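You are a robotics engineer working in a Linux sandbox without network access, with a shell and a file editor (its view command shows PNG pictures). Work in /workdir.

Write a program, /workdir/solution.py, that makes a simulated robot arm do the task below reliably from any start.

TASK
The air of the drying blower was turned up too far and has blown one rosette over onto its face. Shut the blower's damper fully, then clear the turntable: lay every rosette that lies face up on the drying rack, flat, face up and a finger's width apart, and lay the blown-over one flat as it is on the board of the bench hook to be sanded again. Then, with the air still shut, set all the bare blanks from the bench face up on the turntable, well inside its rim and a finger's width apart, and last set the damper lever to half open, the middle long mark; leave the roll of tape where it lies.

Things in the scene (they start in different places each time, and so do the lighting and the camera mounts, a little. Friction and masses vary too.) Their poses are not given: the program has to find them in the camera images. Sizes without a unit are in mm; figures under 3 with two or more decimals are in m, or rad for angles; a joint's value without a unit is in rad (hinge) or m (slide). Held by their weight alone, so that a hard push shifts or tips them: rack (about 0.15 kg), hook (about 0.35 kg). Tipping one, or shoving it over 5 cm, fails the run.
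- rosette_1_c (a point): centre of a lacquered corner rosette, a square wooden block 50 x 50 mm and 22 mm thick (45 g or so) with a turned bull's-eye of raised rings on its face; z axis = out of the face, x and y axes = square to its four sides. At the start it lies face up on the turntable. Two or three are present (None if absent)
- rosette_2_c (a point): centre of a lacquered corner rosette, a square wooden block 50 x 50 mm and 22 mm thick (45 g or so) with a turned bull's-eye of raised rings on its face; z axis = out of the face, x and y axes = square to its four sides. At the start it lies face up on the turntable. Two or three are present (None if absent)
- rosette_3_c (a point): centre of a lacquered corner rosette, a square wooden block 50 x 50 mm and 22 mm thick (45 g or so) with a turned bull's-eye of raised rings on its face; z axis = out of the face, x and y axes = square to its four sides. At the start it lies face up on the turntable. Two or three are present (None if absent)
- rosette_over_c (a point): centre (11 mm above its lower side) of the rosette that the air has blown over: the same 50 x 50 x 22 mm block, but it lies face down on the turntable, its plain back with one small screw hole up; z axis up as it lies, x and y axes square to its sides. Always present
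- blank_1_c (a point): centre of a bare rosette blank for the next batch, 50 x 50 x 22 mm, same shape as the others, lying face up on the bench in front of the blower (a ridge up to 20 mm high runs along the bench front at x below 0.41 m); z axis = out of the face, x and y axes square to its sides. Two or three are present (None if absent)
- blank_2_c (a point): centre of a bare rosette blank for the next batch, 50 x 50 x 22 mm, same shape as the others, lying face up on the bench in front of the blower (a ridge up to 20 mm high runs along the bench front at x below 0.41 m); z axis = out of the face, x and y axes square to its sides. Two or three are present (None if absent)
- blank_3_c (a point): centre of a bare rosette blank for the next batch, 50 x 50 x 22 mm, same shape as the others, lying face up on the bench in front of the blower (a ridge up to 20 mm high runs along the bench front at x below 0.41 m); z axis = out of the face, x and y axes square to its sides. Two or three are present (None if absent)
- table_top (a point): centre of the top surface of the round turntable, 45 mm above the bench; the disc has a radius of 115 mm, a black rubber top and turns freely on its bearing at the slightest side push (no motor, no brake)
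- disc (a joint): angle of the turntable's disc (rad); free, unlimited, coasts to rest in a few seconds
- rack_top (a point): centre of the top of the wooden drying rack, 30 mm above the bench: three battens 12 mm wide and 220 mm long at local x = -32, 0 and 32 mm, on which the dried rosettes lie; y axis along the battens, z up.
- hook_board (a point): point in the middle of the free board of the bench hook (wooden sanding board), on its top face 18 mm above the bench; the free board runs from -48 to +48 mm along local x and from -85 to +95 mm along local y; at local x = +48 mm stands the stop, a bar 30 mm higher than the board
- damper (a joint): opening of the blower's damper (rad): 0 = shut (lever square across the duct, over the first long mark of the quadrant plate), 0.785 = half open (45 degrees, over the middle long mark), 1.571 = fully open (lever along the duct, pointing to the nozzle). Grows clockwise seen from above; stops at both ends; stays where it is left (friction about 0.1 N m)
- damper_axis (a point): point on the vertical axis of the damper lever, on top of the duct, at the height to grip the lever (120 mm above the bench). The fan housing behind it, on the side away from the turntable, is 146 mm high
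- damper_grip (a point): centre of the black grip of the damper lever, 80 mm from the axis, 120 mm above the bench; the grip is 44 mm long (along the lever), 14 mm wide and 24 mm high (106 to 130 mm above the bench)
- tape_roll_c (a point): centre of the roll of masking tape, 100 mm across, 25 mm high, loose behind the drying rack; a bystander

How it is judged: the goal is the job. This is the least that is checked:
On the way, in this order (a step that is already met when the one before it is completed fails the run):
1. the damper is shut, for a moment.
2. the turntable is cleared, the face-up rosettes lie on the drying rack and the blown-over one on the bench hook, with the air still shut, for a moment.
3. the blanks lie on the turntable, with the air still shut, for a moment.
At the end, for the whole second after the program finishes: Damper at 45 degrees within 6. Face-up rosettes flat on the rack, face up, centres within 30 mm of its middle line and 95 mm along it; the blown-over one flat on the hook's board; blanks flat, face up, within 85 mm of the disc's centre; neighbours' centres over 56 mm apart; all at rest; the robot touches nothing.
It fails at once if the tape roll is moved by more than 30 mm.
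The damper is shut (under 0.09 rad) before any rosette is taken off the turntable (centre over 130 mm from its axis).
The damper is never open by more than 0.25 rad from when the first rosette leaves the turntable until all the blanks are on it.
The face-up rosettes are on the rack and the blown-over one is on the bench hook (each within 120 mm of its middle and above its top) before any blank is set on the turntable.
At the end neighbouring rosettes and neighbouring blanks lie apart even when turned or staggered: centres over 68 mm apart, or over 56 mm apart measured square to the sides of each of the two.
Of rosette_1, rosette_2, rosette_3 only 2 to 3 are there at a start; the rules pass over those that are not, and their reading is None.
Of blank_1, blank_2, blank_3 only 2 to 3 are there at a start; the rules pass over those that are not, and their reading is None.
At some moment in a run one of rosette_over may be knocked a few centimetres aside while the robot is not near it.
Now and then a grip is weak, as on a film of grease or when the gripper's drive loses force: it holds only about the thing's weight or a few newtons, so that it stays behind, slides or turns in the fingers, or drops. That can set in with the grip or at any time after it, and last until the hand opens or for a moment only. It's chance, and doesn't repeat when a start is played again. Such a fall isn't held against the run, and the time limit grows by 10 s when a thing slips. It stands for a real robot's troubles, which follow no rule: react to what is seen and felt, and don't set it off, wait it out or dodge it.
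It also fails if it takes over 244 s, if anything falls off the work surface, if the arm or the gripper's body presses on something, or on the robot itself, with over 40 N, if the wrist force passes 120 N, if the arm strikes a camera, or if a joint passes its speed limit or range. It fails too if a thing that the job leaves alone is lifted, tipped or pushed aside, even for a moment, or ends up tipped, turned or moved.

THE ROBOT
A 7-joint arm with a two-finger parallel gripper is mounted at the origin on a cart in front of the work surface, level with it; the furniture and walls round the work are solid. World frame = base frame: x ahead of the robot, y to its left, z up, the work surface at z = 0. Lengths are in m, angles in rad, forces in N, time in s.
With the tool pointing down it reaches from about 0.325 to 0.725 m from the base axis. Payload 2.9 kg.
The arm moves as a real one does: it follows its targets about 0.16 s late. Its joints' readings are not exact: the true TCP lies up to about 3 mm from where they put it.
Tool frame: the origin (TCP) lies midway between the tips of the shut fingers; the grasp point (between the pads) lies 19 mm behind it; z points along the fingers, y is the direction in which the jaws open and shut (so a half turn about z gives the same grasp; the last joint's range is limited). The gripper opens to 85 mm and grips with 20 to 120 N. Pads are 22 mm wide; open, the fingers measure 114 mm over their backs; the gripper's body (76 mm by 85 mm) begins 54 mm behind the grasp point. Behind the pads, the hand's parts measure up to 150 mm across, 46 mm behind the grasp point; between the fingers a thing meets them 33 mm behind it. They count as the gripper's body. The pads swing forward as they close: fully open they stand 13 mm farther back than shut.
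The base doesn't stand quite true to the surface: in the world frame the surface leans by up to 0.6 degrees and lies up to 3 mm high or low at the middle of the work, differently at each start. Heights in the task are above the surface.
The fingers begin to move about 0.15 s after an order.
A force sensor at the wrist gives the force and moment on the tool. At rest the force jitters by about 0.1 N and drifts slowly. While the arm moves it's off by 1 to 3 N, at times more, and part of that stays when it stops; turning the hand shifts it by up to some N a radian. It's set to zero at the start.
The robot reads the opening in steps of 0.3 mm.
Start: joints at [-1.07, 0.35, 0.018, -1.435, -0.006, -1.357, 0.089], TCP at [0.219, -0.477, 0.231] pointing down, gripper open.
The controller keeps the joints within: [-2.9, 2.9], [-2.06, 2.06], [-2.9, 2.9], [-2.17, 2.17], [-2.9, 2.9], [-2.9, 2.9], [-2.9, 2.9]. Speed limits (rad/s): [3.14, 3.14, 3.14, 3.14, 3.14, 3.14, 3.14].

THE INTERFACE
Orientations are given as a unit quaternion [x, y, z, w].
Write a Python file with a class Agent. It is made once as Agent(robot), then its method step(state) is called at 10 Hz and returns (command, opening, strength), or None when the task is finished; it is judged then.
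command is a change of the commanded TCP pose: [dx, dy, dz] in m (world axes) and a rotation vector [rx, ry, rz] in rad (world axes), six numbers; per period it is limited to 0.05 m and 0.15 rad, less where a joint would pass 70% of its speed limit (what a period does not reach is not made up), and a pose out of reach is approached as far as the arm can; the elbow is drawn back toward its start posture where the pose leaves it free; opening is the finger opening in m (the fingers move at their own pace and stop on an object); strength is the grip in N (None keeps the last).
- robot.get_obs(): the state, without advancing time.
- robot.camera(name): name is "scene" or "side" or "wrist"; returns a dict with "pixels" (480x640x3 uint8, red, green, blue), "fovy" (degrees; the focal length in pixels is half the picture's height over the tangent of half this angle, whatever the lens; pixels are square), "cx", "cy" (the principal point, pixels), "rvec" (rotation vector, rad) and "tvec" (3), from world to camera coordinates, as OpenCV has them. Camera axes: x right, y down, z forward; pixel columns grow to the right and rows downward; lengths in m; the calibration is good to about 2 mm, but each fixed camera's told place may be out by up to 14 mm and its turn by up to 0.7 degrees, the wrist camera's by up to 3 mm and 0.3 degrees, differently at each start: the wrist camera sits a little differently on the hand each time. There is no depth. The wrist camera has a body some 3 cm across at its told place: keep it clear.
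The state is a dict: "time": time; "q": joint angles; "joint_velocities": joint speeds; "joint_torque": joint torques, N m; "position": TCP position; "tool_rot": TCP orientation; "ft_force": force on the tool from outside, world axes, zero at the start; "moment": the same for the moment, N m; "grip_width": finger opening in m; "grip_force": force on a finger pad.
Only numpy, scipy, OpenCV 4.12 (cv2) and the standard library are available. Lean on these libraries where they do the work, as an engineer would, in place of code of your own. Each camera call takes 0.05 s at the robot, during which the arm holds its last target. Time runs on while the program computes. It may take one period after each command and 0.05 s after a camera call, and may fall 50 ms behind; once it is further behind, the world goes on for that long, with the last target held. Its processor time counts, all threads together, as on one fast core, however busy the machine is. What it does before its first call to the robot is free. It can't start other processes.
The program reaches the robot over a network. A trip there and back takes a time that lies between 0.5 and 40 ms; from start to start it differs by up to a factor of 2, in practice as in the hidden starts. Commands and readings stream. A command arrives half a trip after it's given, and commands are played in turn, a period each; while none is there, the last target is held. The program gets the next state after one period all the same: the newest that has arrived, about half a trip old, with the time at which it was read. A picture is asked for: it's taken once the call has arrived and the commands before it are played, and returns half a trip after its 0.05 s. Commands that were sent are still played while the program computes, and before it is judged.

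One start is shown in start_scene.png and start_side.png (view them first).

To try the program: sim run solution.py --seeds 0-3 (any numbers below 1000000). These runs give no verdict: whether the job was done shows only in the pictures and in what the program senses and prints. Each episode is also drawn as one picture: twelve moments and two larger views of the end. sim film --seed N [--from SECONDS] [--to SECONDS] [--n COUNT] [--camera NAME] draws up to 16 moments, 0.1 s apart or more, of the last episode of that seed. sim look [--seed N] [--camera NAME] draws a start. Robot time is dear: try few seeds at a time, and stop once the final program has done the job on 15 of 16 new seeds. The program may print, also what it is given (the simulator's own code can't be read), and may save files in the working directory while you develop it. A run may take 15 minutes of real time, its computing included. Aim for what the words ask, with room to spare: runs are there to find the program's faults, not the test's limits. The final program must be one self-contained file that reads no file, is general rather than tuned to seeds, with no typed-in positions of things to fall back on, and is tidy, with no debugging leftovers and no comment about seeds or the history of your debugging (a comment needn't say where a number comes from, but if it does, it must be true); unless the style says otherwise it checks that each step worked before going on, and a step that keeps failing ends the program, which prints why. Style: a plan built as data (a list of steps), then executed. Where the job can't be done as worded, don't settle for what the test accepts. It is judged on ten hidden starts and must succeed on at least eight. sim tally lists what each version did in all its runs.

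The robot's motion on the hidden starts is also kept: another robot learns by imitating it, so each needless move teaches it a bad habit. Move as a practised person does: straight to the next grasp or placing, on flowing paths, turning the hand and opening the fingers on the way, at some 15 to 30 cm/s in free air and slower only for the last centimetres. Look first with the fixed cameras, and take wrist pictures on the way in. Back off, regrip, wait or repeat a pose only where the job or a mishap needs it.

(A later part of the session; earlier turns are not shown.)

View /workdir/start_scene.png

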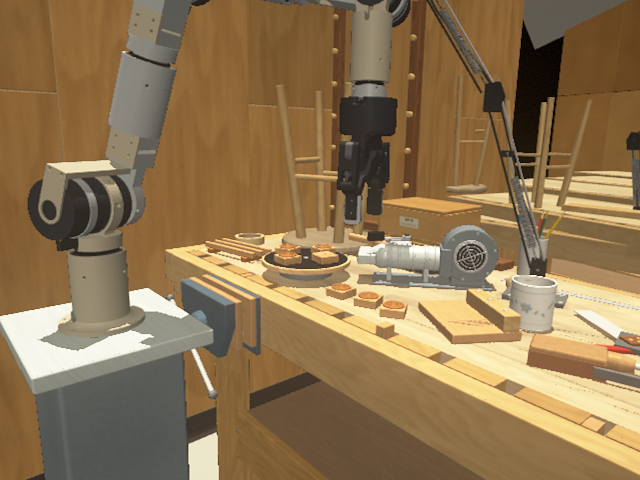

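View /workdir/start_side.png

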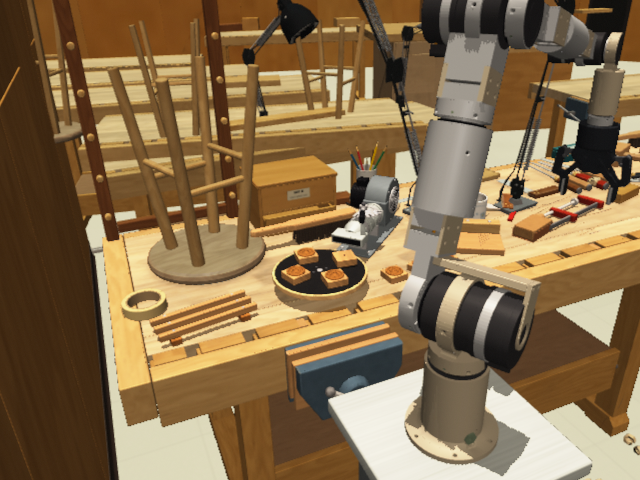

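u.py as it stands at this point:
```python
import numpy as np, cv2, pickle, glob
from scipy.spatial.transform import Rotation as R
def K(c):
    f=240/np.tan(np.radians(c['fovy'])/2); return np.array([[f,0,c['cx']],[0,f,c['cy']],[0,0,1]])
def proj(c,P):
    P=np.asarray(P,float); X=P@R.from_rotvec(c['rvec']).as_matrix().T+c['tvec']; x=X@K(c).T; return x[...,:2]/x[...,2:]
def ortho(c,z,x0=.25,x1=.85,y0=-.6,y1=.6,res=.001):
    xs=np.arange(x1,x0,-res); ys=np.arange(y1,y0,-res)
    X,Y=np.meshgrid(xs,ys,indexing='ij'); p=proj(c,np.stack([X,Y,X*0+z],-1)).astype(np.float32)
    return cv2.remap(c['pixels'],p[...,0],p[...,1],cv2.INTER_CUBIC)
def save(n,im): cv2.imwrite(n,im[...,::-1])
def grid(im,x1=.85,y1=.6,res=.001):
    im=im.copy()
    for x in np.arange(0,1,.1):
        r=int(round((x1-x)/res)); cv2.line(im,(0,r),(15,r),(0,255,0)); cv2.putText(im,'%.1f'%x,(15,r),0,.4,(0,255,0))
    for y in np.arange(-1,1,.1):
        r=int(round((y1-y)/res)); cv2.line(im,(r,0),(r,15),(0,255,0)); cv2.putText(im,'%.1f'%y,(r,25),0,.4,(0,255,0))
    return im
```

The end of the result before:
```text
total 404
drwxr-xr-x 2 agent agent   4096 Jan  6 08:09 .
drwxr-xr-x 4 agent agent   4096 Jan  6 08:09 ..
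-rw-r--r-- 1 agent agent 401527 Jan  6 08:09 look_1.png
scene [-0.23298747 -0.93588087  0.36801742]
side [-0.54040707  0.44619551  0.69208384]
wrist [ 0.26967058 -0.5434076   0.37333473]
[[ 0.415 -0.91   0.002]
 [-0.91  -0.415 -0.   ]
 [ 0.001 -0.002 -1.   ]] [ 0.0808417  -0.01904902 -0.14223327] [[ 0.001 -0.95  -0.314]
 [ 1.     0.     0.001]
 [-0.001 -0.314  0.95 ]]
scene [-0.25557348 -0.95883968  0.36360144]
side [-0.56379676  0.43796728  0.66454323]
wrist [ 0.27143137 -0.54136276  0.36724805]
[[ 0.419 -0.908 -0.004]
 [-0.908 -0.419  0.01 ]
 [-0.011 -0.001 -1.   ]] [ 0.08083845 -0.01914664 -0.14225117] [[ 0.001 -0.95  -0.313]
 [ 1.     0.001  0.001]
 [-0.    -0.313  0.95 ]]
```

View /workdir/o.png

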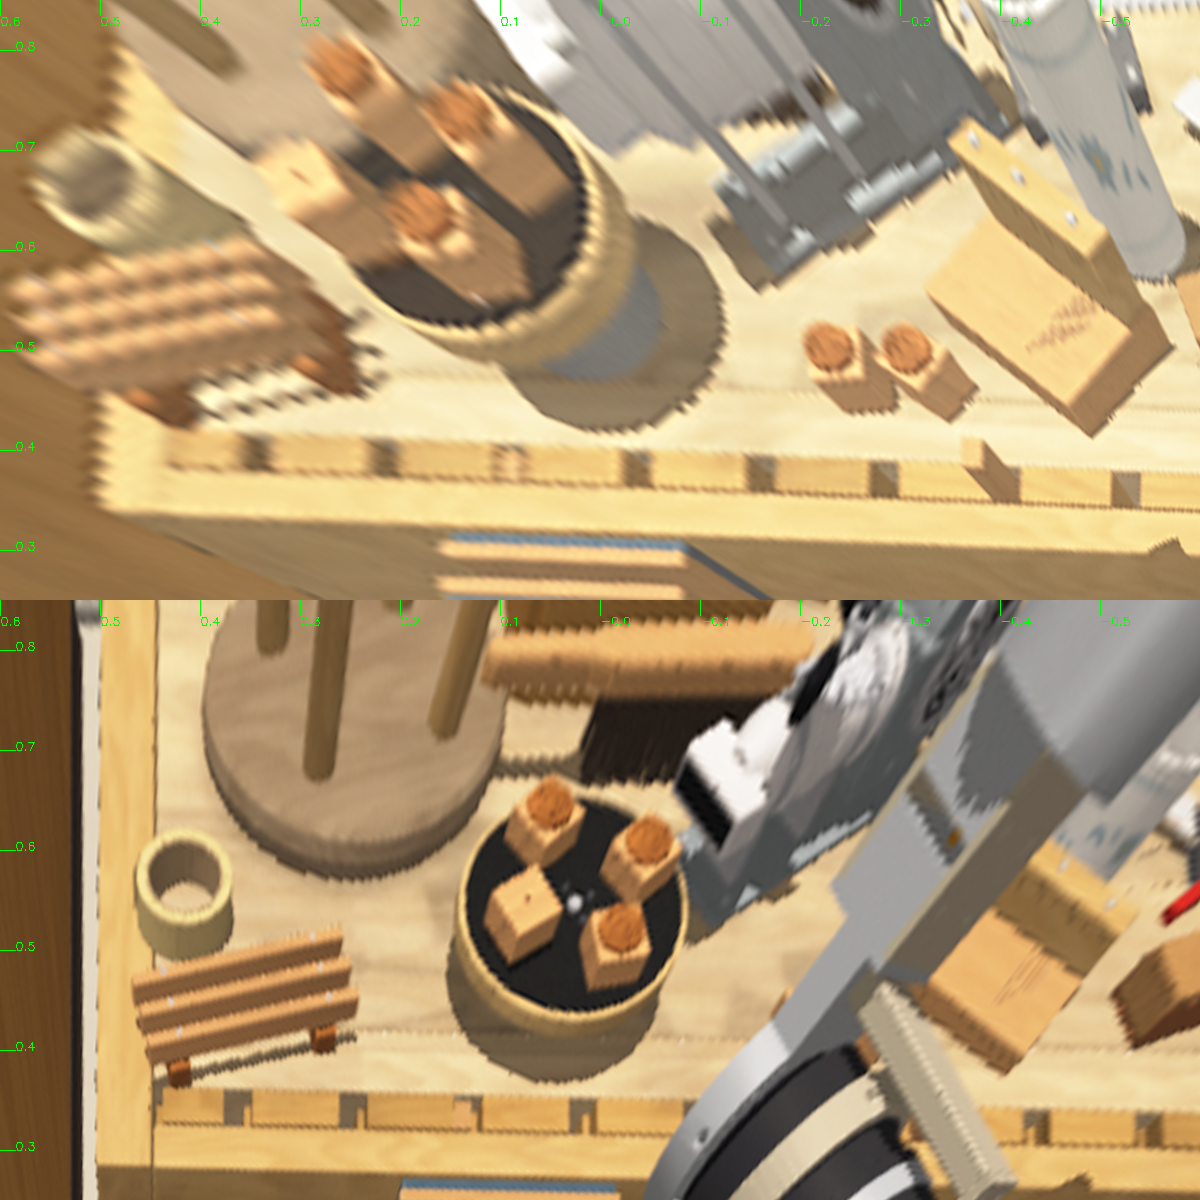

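```bash
cd /workdir; for s in 2 3 4 5 6 7; do for c in scene side; do sim look --seed $s --camera $c >/dev/null; cp pics/look_$s.png l_${s}_$c.png; done; done; python3 -c "
import cv2,numpy as np
a=[cv2.resize(cv2.imread(f'l_{s}_scene.png')[190:370,170:600],None,fx=2,fy=2,interpolation=cv2.INTER_CUBIC) for s in range(2,8)]
cv2.imwrite('o.png',np.vstack([np.hstack(a[i:i+2]) for i in (0,2,4)]))
a=[cv2.resize(cv2.imread(f'l_{s}_side.png')[170:370,100:530],None,fx=2,fy=2,interpolation=cv2.INTER_CUBIC) for s in range(2,8)]
cv2.imwrite('o2.png',np.vstack([np.hstack(a[i:i+2]) for i in (0,2,4)]))
"
```

View /workdir/o.png

View /workdir/o2.png

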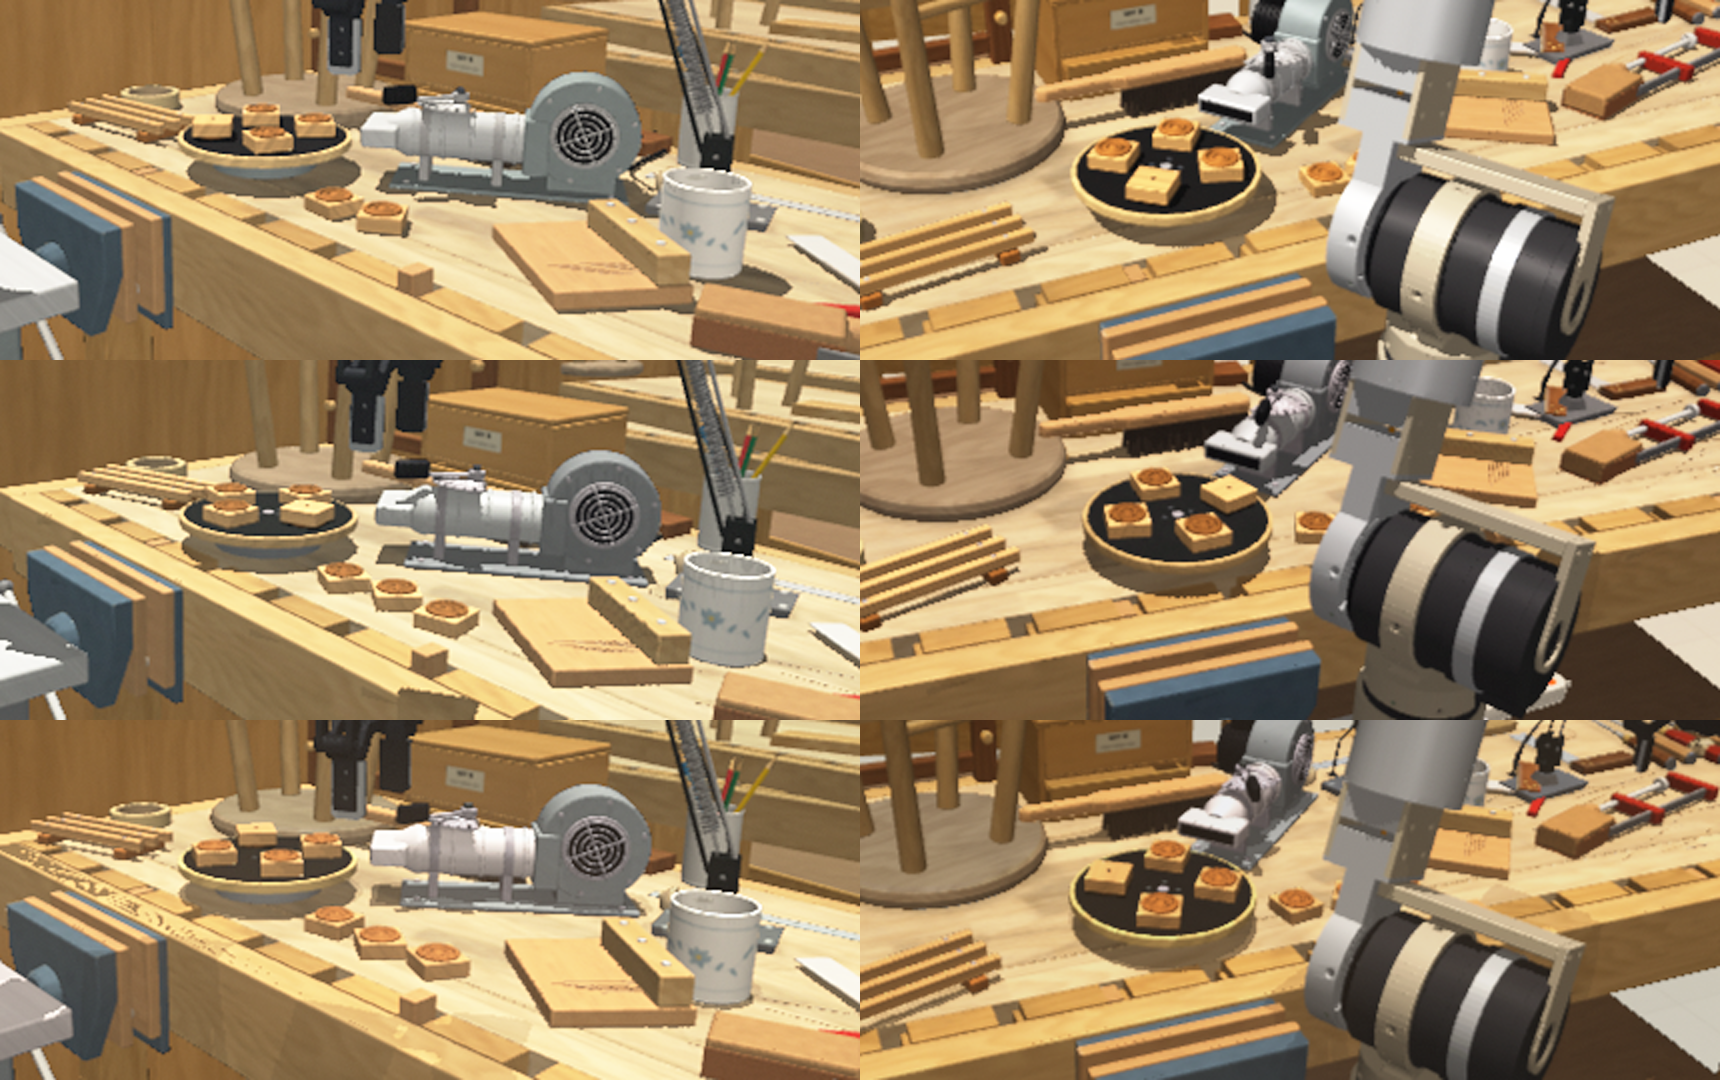

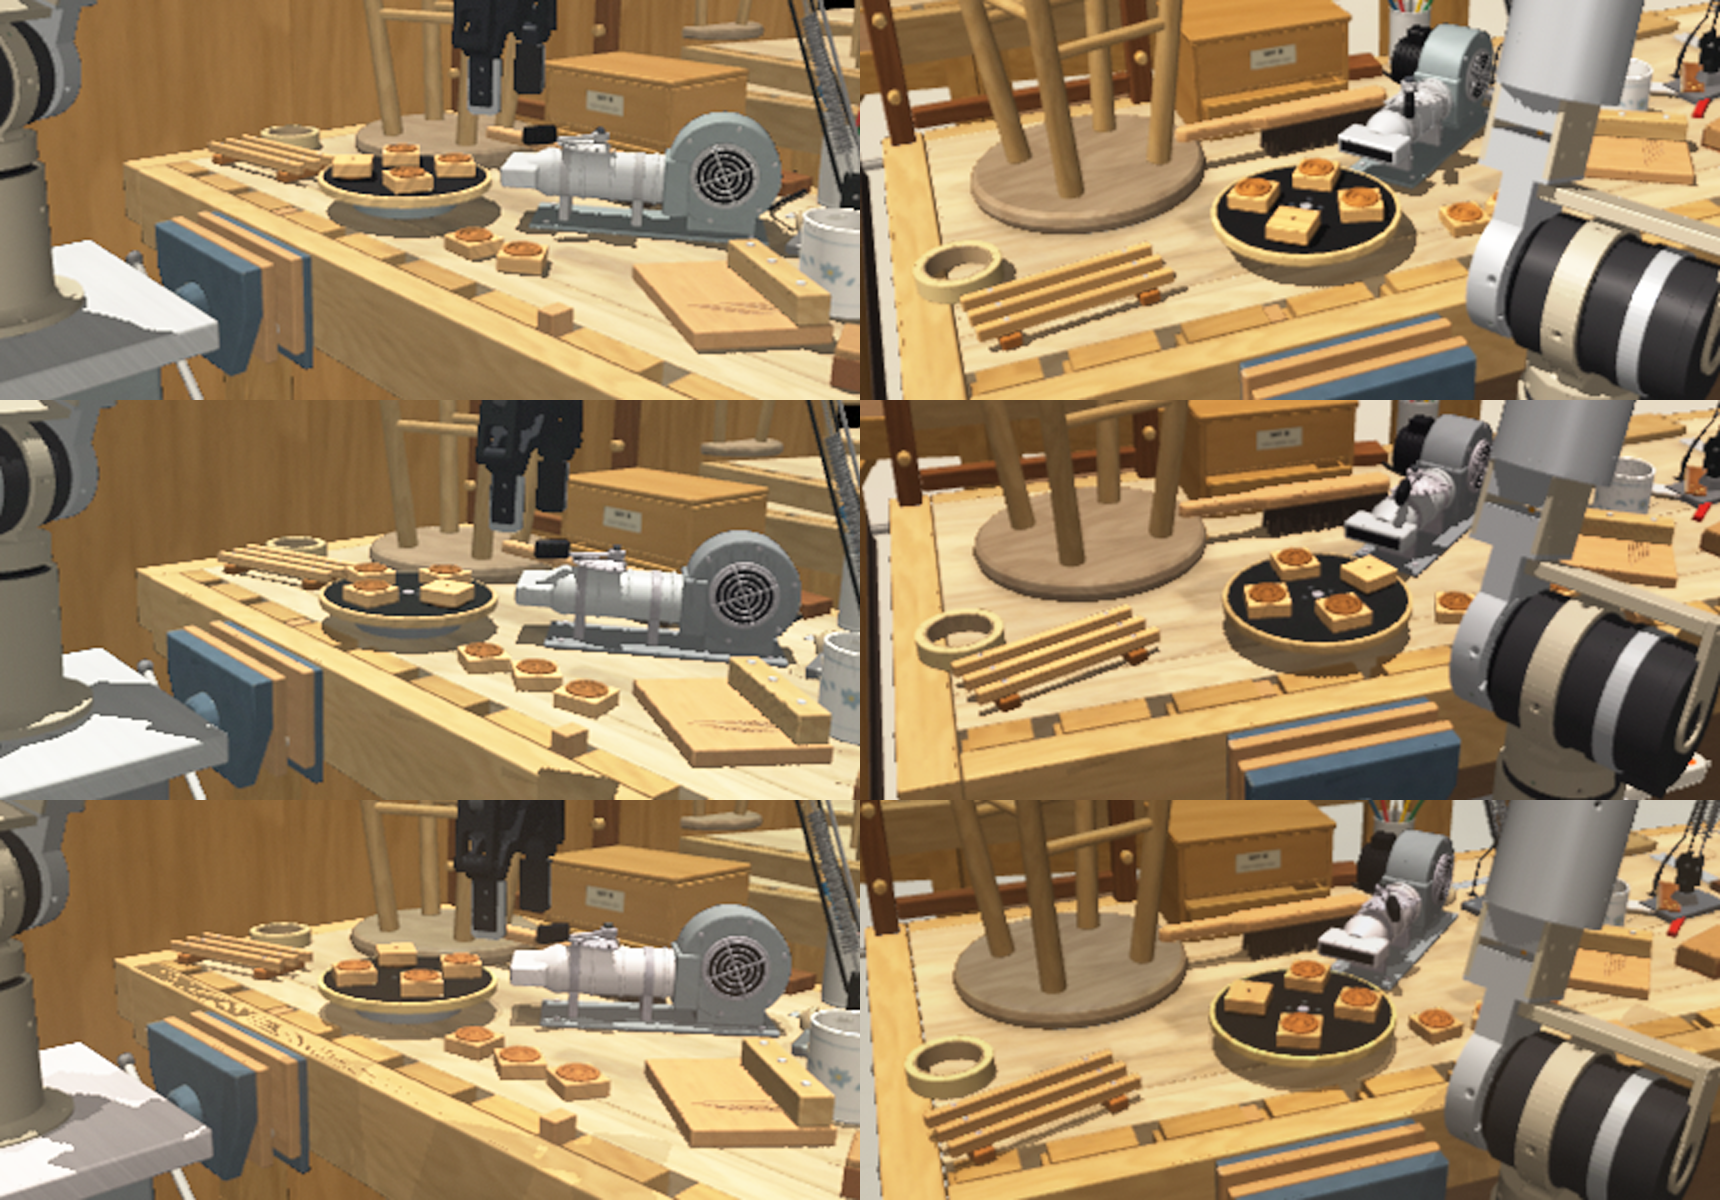

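```bash
cd /workdir; ls pics; rm l_*; cat > survey.py <<'E'
import numpy as np, pickle, os, time
from scipy.spatial.transform import Rotation as R
def down(yaw): return R.from_euler('z',yaw)*R.from_euler('x',np.pi)
class Agent:
    def __init__(s, robot):
        s.r=robot; s.g=s.run(); s.D=[]
    def step(s, st):
        s.st=st
        return next(s.g,None)
    def shot(s,n):
        c=s.r.camera(n); c['st']=s.r.get_obs(); c['name']=n; s.D.append(c)
    def run(s):
        p=s.st['position'].copy(); r=R.from_quat(s.st['tool_rot'])
        s.shot('scene'); s.shot('side')
        for P,yaw in [((.40,-.36,.23),-.6),((.43,-.2,.23),-.2),((.52,-.1,.23),0),((.47,.03,.2),0),((.38,.32,.2),.5)]:
            d=np.array(P)-p; w=(down(yaw)*r.inv()).as_rotvec(); n=int(max(np.linalg.norm(d)/.018,np.linalg.norm(w)/.06,6))
            u=np.diff((1-np.cos(np.linspace(0,np.pi,n+1)))/2)
            for i,k in enumerate(u):
                yield np.r_[d*k,w*k],.085,40
                if i==n//2: s.shot('wrist')
            for i in range(4): yield np.zeros(6),.085,40
            p=np.array(P); r=down(yaw); s.shot('wrist'); print(s.st['time'],s.st['position']-p,s.st['q'].round(2),s.st['ft_force'].round(1))
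        s.shot('scene'); s.shot('side')
        os.makedirs('sv',exist_ok=True)
        pickle.dump(s.D,open('sv/%d.pkl'%int(time.time()*1000),'wb'))
E
time sim run survey.py --seeds 0-1; python3 -c "
from u import *
D=pickle.load(open(sorted(glob.glob('sv/*'))[0],'rb'))
a=[D[i]['pixels'] for i in (3,5,7,9,11,13)]
save('o.png',np.vstack([np.hstack(a[i:i+3]) for i in (0,3)]))
"
```

View /workdir/o.png

```text
look_1.png
look_10.png
look_11.png
look_12.png
look_13.png
look_2.png
look_3.png
look_4.png
look_5.png
look_6.png
look_7.png
look_8.png
look_9.png
seed 0: ran (9.49 s)
  peaks (forces smoothed over 0.04 s; joint_speed as a share of its limit): {'wrist_N': 3.99, 'joint_speed': 0.16}
  printed:
    1.7417 [-0.0008762  -0.00291937  0.0055393 ] [-0.78  0.35  0.17 -1.42 -0.06 -1.36 -0.01] [-0.3  0.1  0.5]
    3.2083 [-0.00084485 -0.00173672  0.00538068] [-0.51  0.2   0.19 -1.62 -0.04 -1.32 -0.11] [-0.5 -0.3  0.2]
    4.4833 [-0.00016588 -0.00135532  0.00552355] [-0.29  0.32  0.24 -1.47 -0.08 -1.35 -0.05] [-0.7 -0.   0.4]
    5.75 [-0.0005826  -0.00212796  0.00538742] [-0.    0.21  0.19 -1.69 -0.04 -1.24  0.2 ] [-0.4 -0.3  0.6]
    7.925 [-0.00029988 -0.00339627  0.00553492] [ 0.56  0.25  0.28 -1.64 -0.08 -1.25  0.36] [-0.5 -0.   0.7]
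seed 1: ran (9.39 s)
  peaks (forces smoothed over 0.04 s; joint_speed as a share of its limit): {'wrist_N': 3.66, 'joint_speed': 0.16}
  printed:
    1.725 [-0.00044607  0.00021118  0.00043276] [-0.77  0.36  0.17 -1.43 -0.07 -1.37 -0.  ] [-0.   0.1 -0. ]
    3.1917 [0.00057529 0.00170285 0.00027891] [-0.5   0.2   0.2  -1.63 -0.04 -1.31 -0.1 ] [ 0.2  0.2 -0.1]
    4.4417 [-0.00035264  0.00019795  0.00044632] [-0.28  0.33  0.24 -1.47 -0.08 -1.36 -0.04] [-0.1  0.2 -0. ]
    5.6917 [5.43070934e-05 7.64685939e-04 2.65315606e-04] [ 0.    0.22  0.19 -1.69 -0.05 -1.24  0.2 ] [-0.1  0.3 -0. ]
    7.85 [ 0.00029759 -0.00013779  0.00044579] [ 0.57  0.27  0.28 -1.63 -0.08 -1.26  0.36] [-0.1  0.7  0.2]
seed 0 drawn, picture: /workdir/pics/film_4_0.png
seed 1 drawn, picture: /workdir/pics/film_4_1.png
2 run

real	0m42.896s
user	0m0.036s
sys	0m0.008s
```

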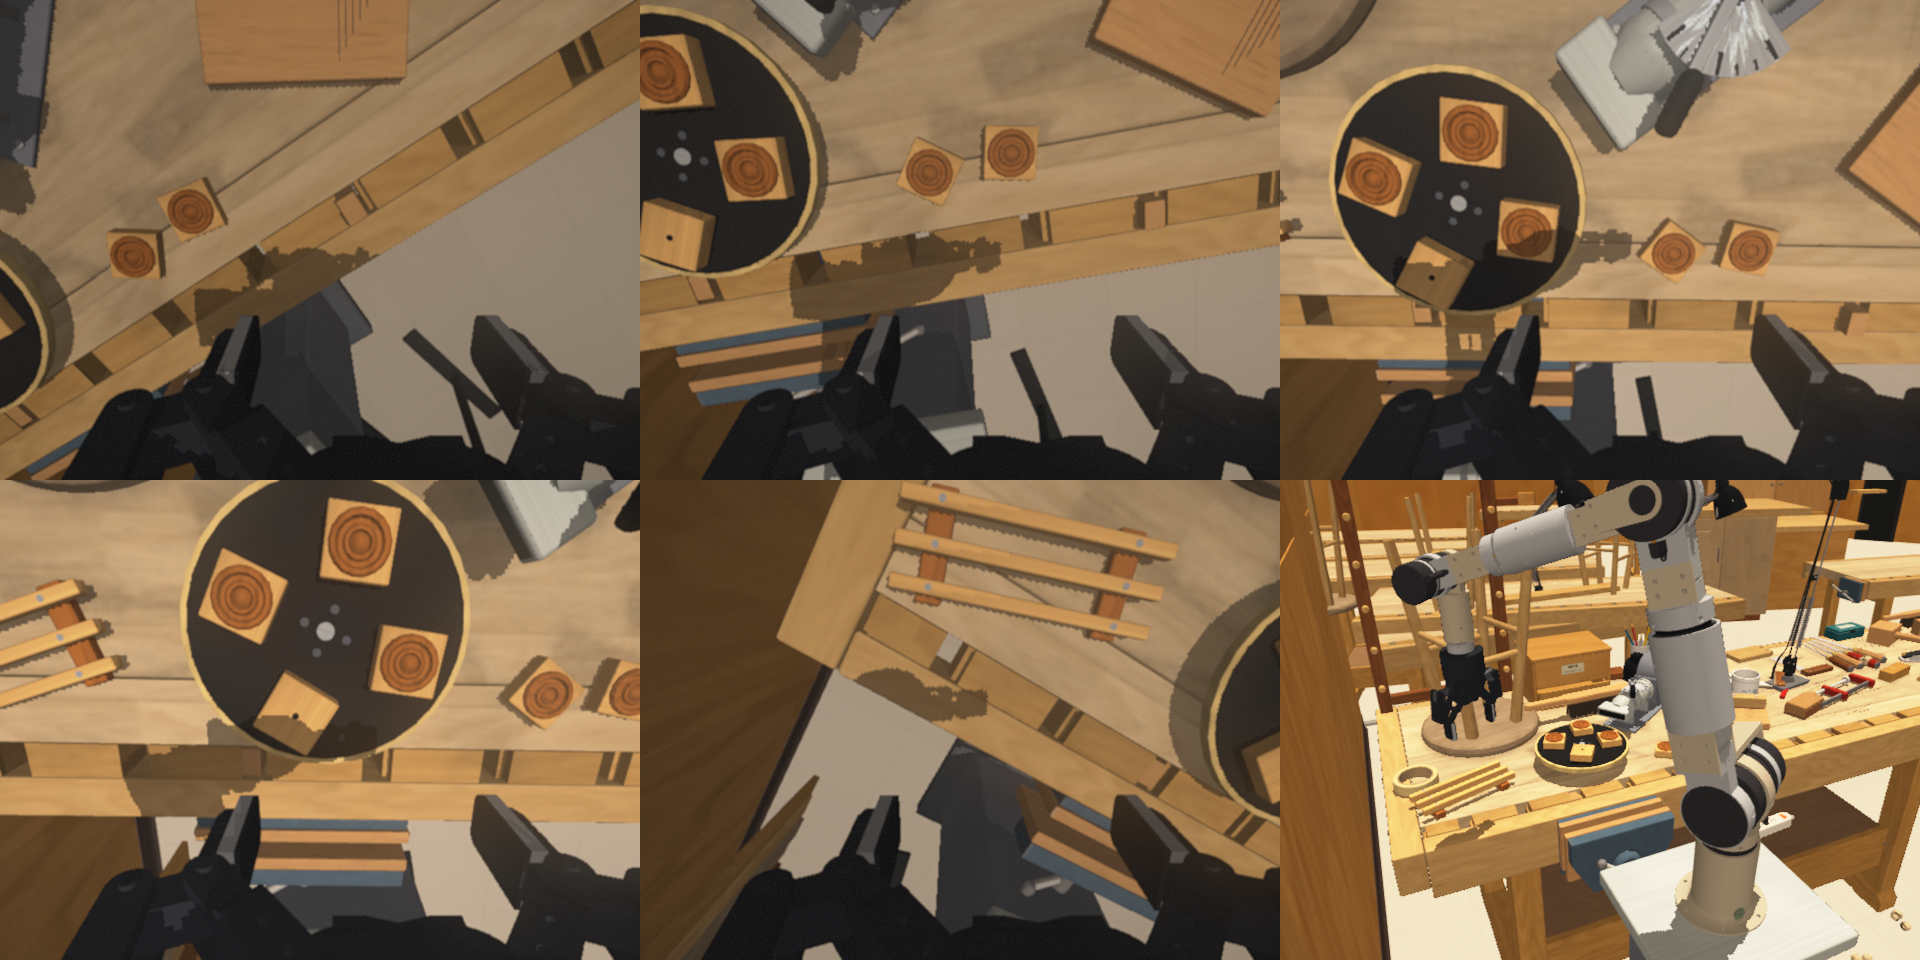

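```bash
cd /workdir; rm -r sv; python3 - <<'E'
s=open('survey.py').read()
s=s.replace("[((.40,-.36,.23),-.6),((.43,-.2,.23),-.2),((.52,-.1,.23),0),((.47,.03,.2),0),((.38,.32,.2),.5)]","[((.47,-.33,.22),-.7),((.55,-.12,.22),-.8),((.56,-.09,.17),-.8),((.50,.02,.19),0),((.49,.03,.12),0),((.43,.33,.17),.3)]")
s=s.replace("for i in range(4): yield","for i in range(3): yield")
open('survey.py','w').write(s)
E
sim run survey.py --seeds 2-7 | grep -v '^    '; python3 -c "
from u import *
for k,f in enumerate(sorted(glob.glob('sv/*'))[:1]):
  D=pickle.load(open(f,'rb'))
  a=[D[i]['pixels'] for i in (3,5,7,9,11,13)]
  save('o.png',np.vstack([np.hstack(a[i:i+3]) for i in (0,3)]))
a=[]
for k,f in enumerate(sorted(glob.glob('sv/*'))):
  D=pickle.load(open(f,'rb'))
  a.append(ortho(D[7],.11,.5,.75,-.27,.03,.0005))
save('o2.png',np.vstack([np.hstack(a[i:i+3]) for i in (0,3)]))
"
```

View /workdir/o.png

View /workdir/o2.png

```text
seed 2: ran (11.21 s)
  peaks (forces smoothed over 0.04 s; joint_speed as a share of its limit): {'wrist_N': 2.54, 'joint_speed': 0.21}
  printed:
seed 3: ran (11.23 s)
  peaks (forces smoothed over 0.04 s; joint_speed as a share of its limit): {'wrist_N': 2.62, 'joint_speed': 0.21}
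  printed:
seed 4: ran (11.37 s)
  peaks (forces smoothed over 0.04 s; joint_speed as a share of its limit): {'wrist_N': 2.5, 'joint_speed': 0.21}
  printed:
seed 5: ran (11.56 s, 0.06 s of it while the program computed)
  peaks (forces smoothed over 0.04 s; joint_speed as a share of its limit): {'wrist_N': 2.48, 'joint_speed': 0.21}
  printed:
seed 6: ran (11.37 s)
  peaks (forces smoothed over 0.04 s; joint_speed as a share of its limit): {'wrist_N': 2.58, 'joint_speed': 0.21}
  printed:
seed 7: ran (11.27 s)
  peaks (forces smoothed over 0.04 s; joint_speed as a share of its limit): {'wrist_N': 2.5, 'joint_speed': 0.21}
  printed:
seed 2 drawn, picture: /workdir/pics/film_10_2.png
seed 3 drawn, picture: /workdir/pics/film_10_3.png
seed 4 drawn, picture: /workdir/pics/film_10_4.png
seed 5 drawn, picture: /workdir/pics/film_10_5.png
seed 6 drawn, picture: /workdir/pics/film_10_6.png
seed 7 drawn, picture: /workdir/pics/film_10_7.png
6 run
```

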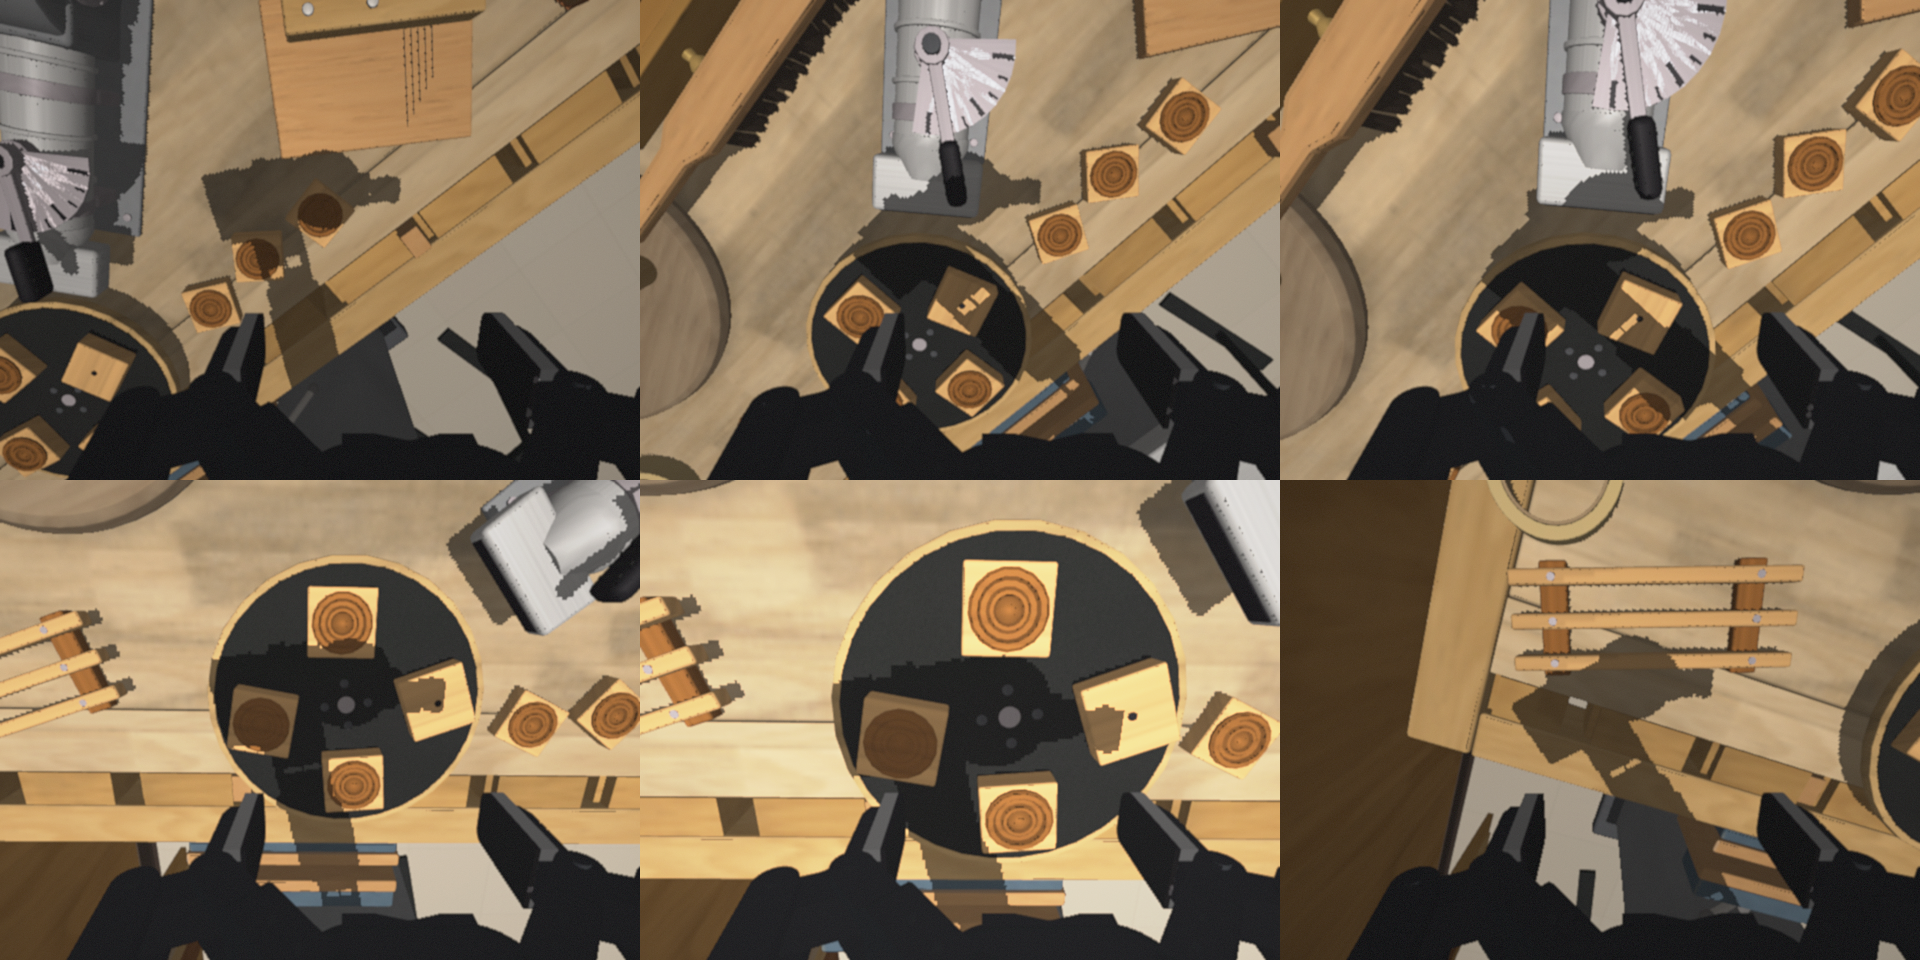

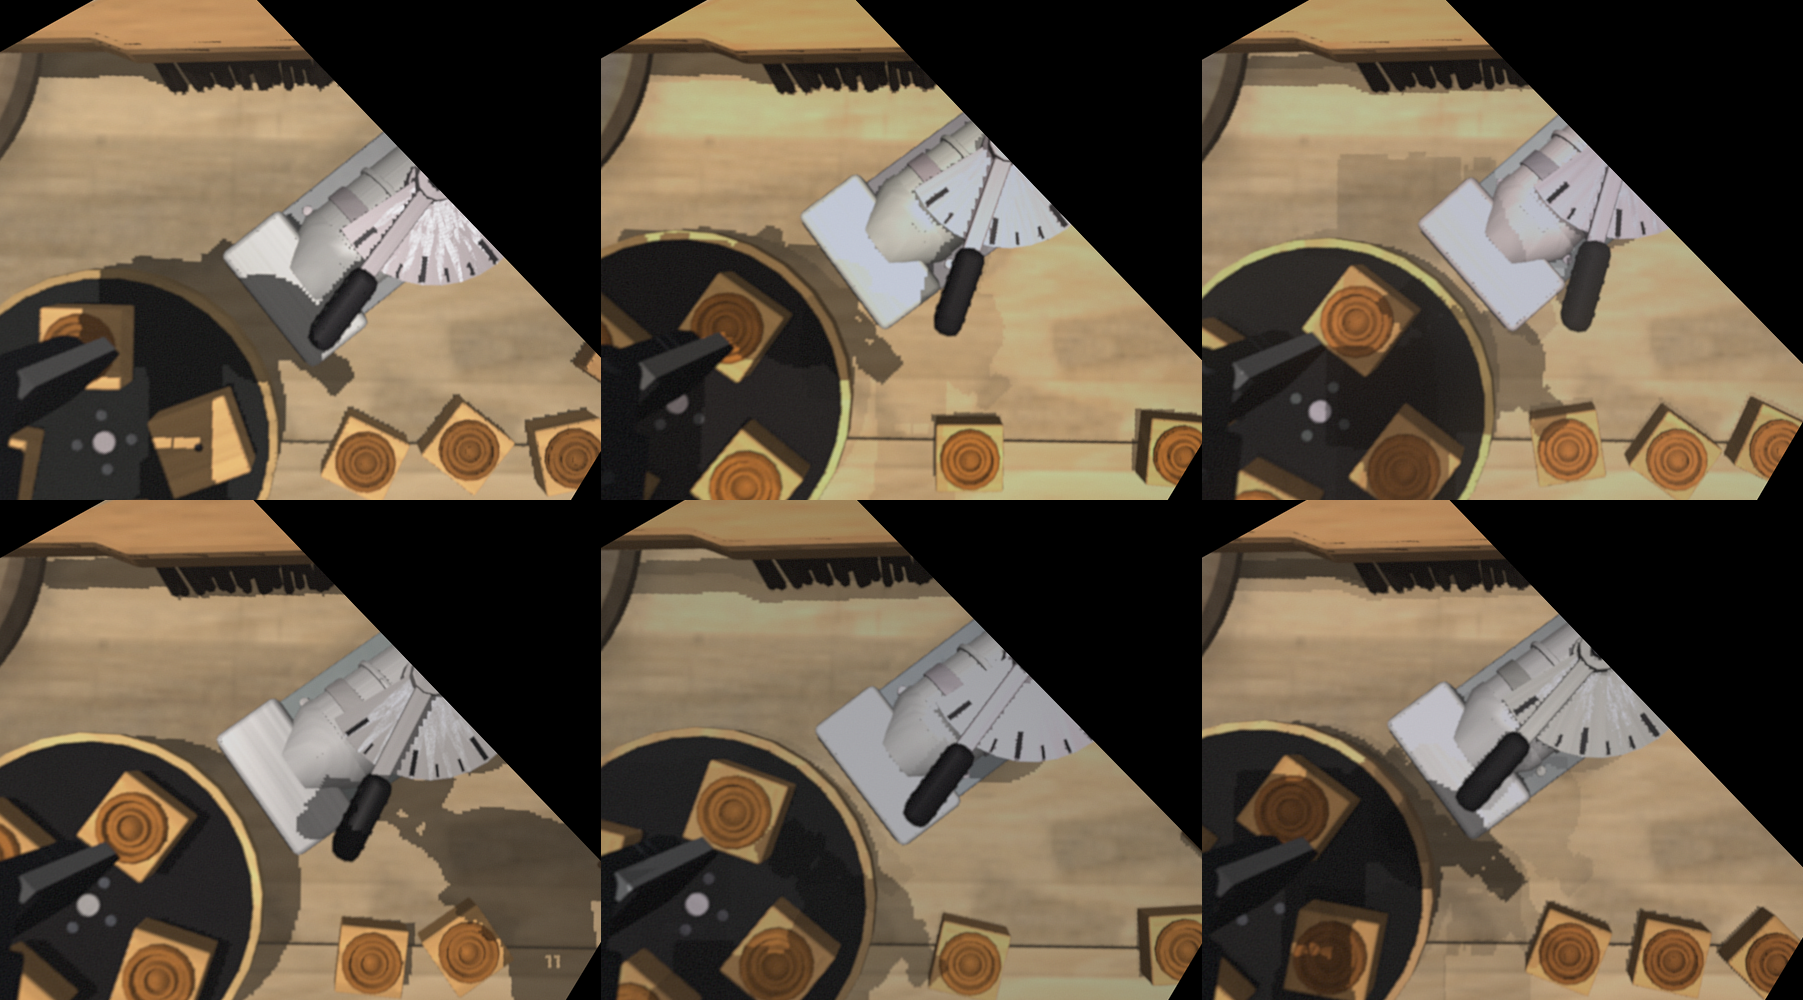

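```bash
cd /workdir; python3 -c "
from u import *
a=[];b=[]
for k,f in enumerate(sorted(glob.glob('sv/*'))):
  D=pickle.load(open(f,'rb'))
  for i in (3,9,13):
    p=D[i]['pixels'];l=np.log(cv2.GaussianBlur(p.astype(np.float32),(0,0),.8)+2)
    rg=l[...,0]-l[...,1];rb=l[...,0]-l[...,2]
    if k in (0,1,3): a.append(np.uint8(np.clip(rg*350,0,255)));b.append(np.uint8(np.clip(rb*160,0,255)))
cv2.imwrite('o.png',np.vstack([np.hstack(a[i:i+3]) for i in (0,3,6)]))
a=[]
for k,f in enumerate(sorted(glob.glob('sv/*'))):
  D=pickle.load(open(f,'rb'))
  a.append(ortho(D[11],.065,.37,.64,-.12,.18,.0005))
save('o2.png',np.vstack([np.hstack(a[i:i+3]) for i in (0,3)]))
"
```

View /workdir/o.png

View /workdir/o2.png

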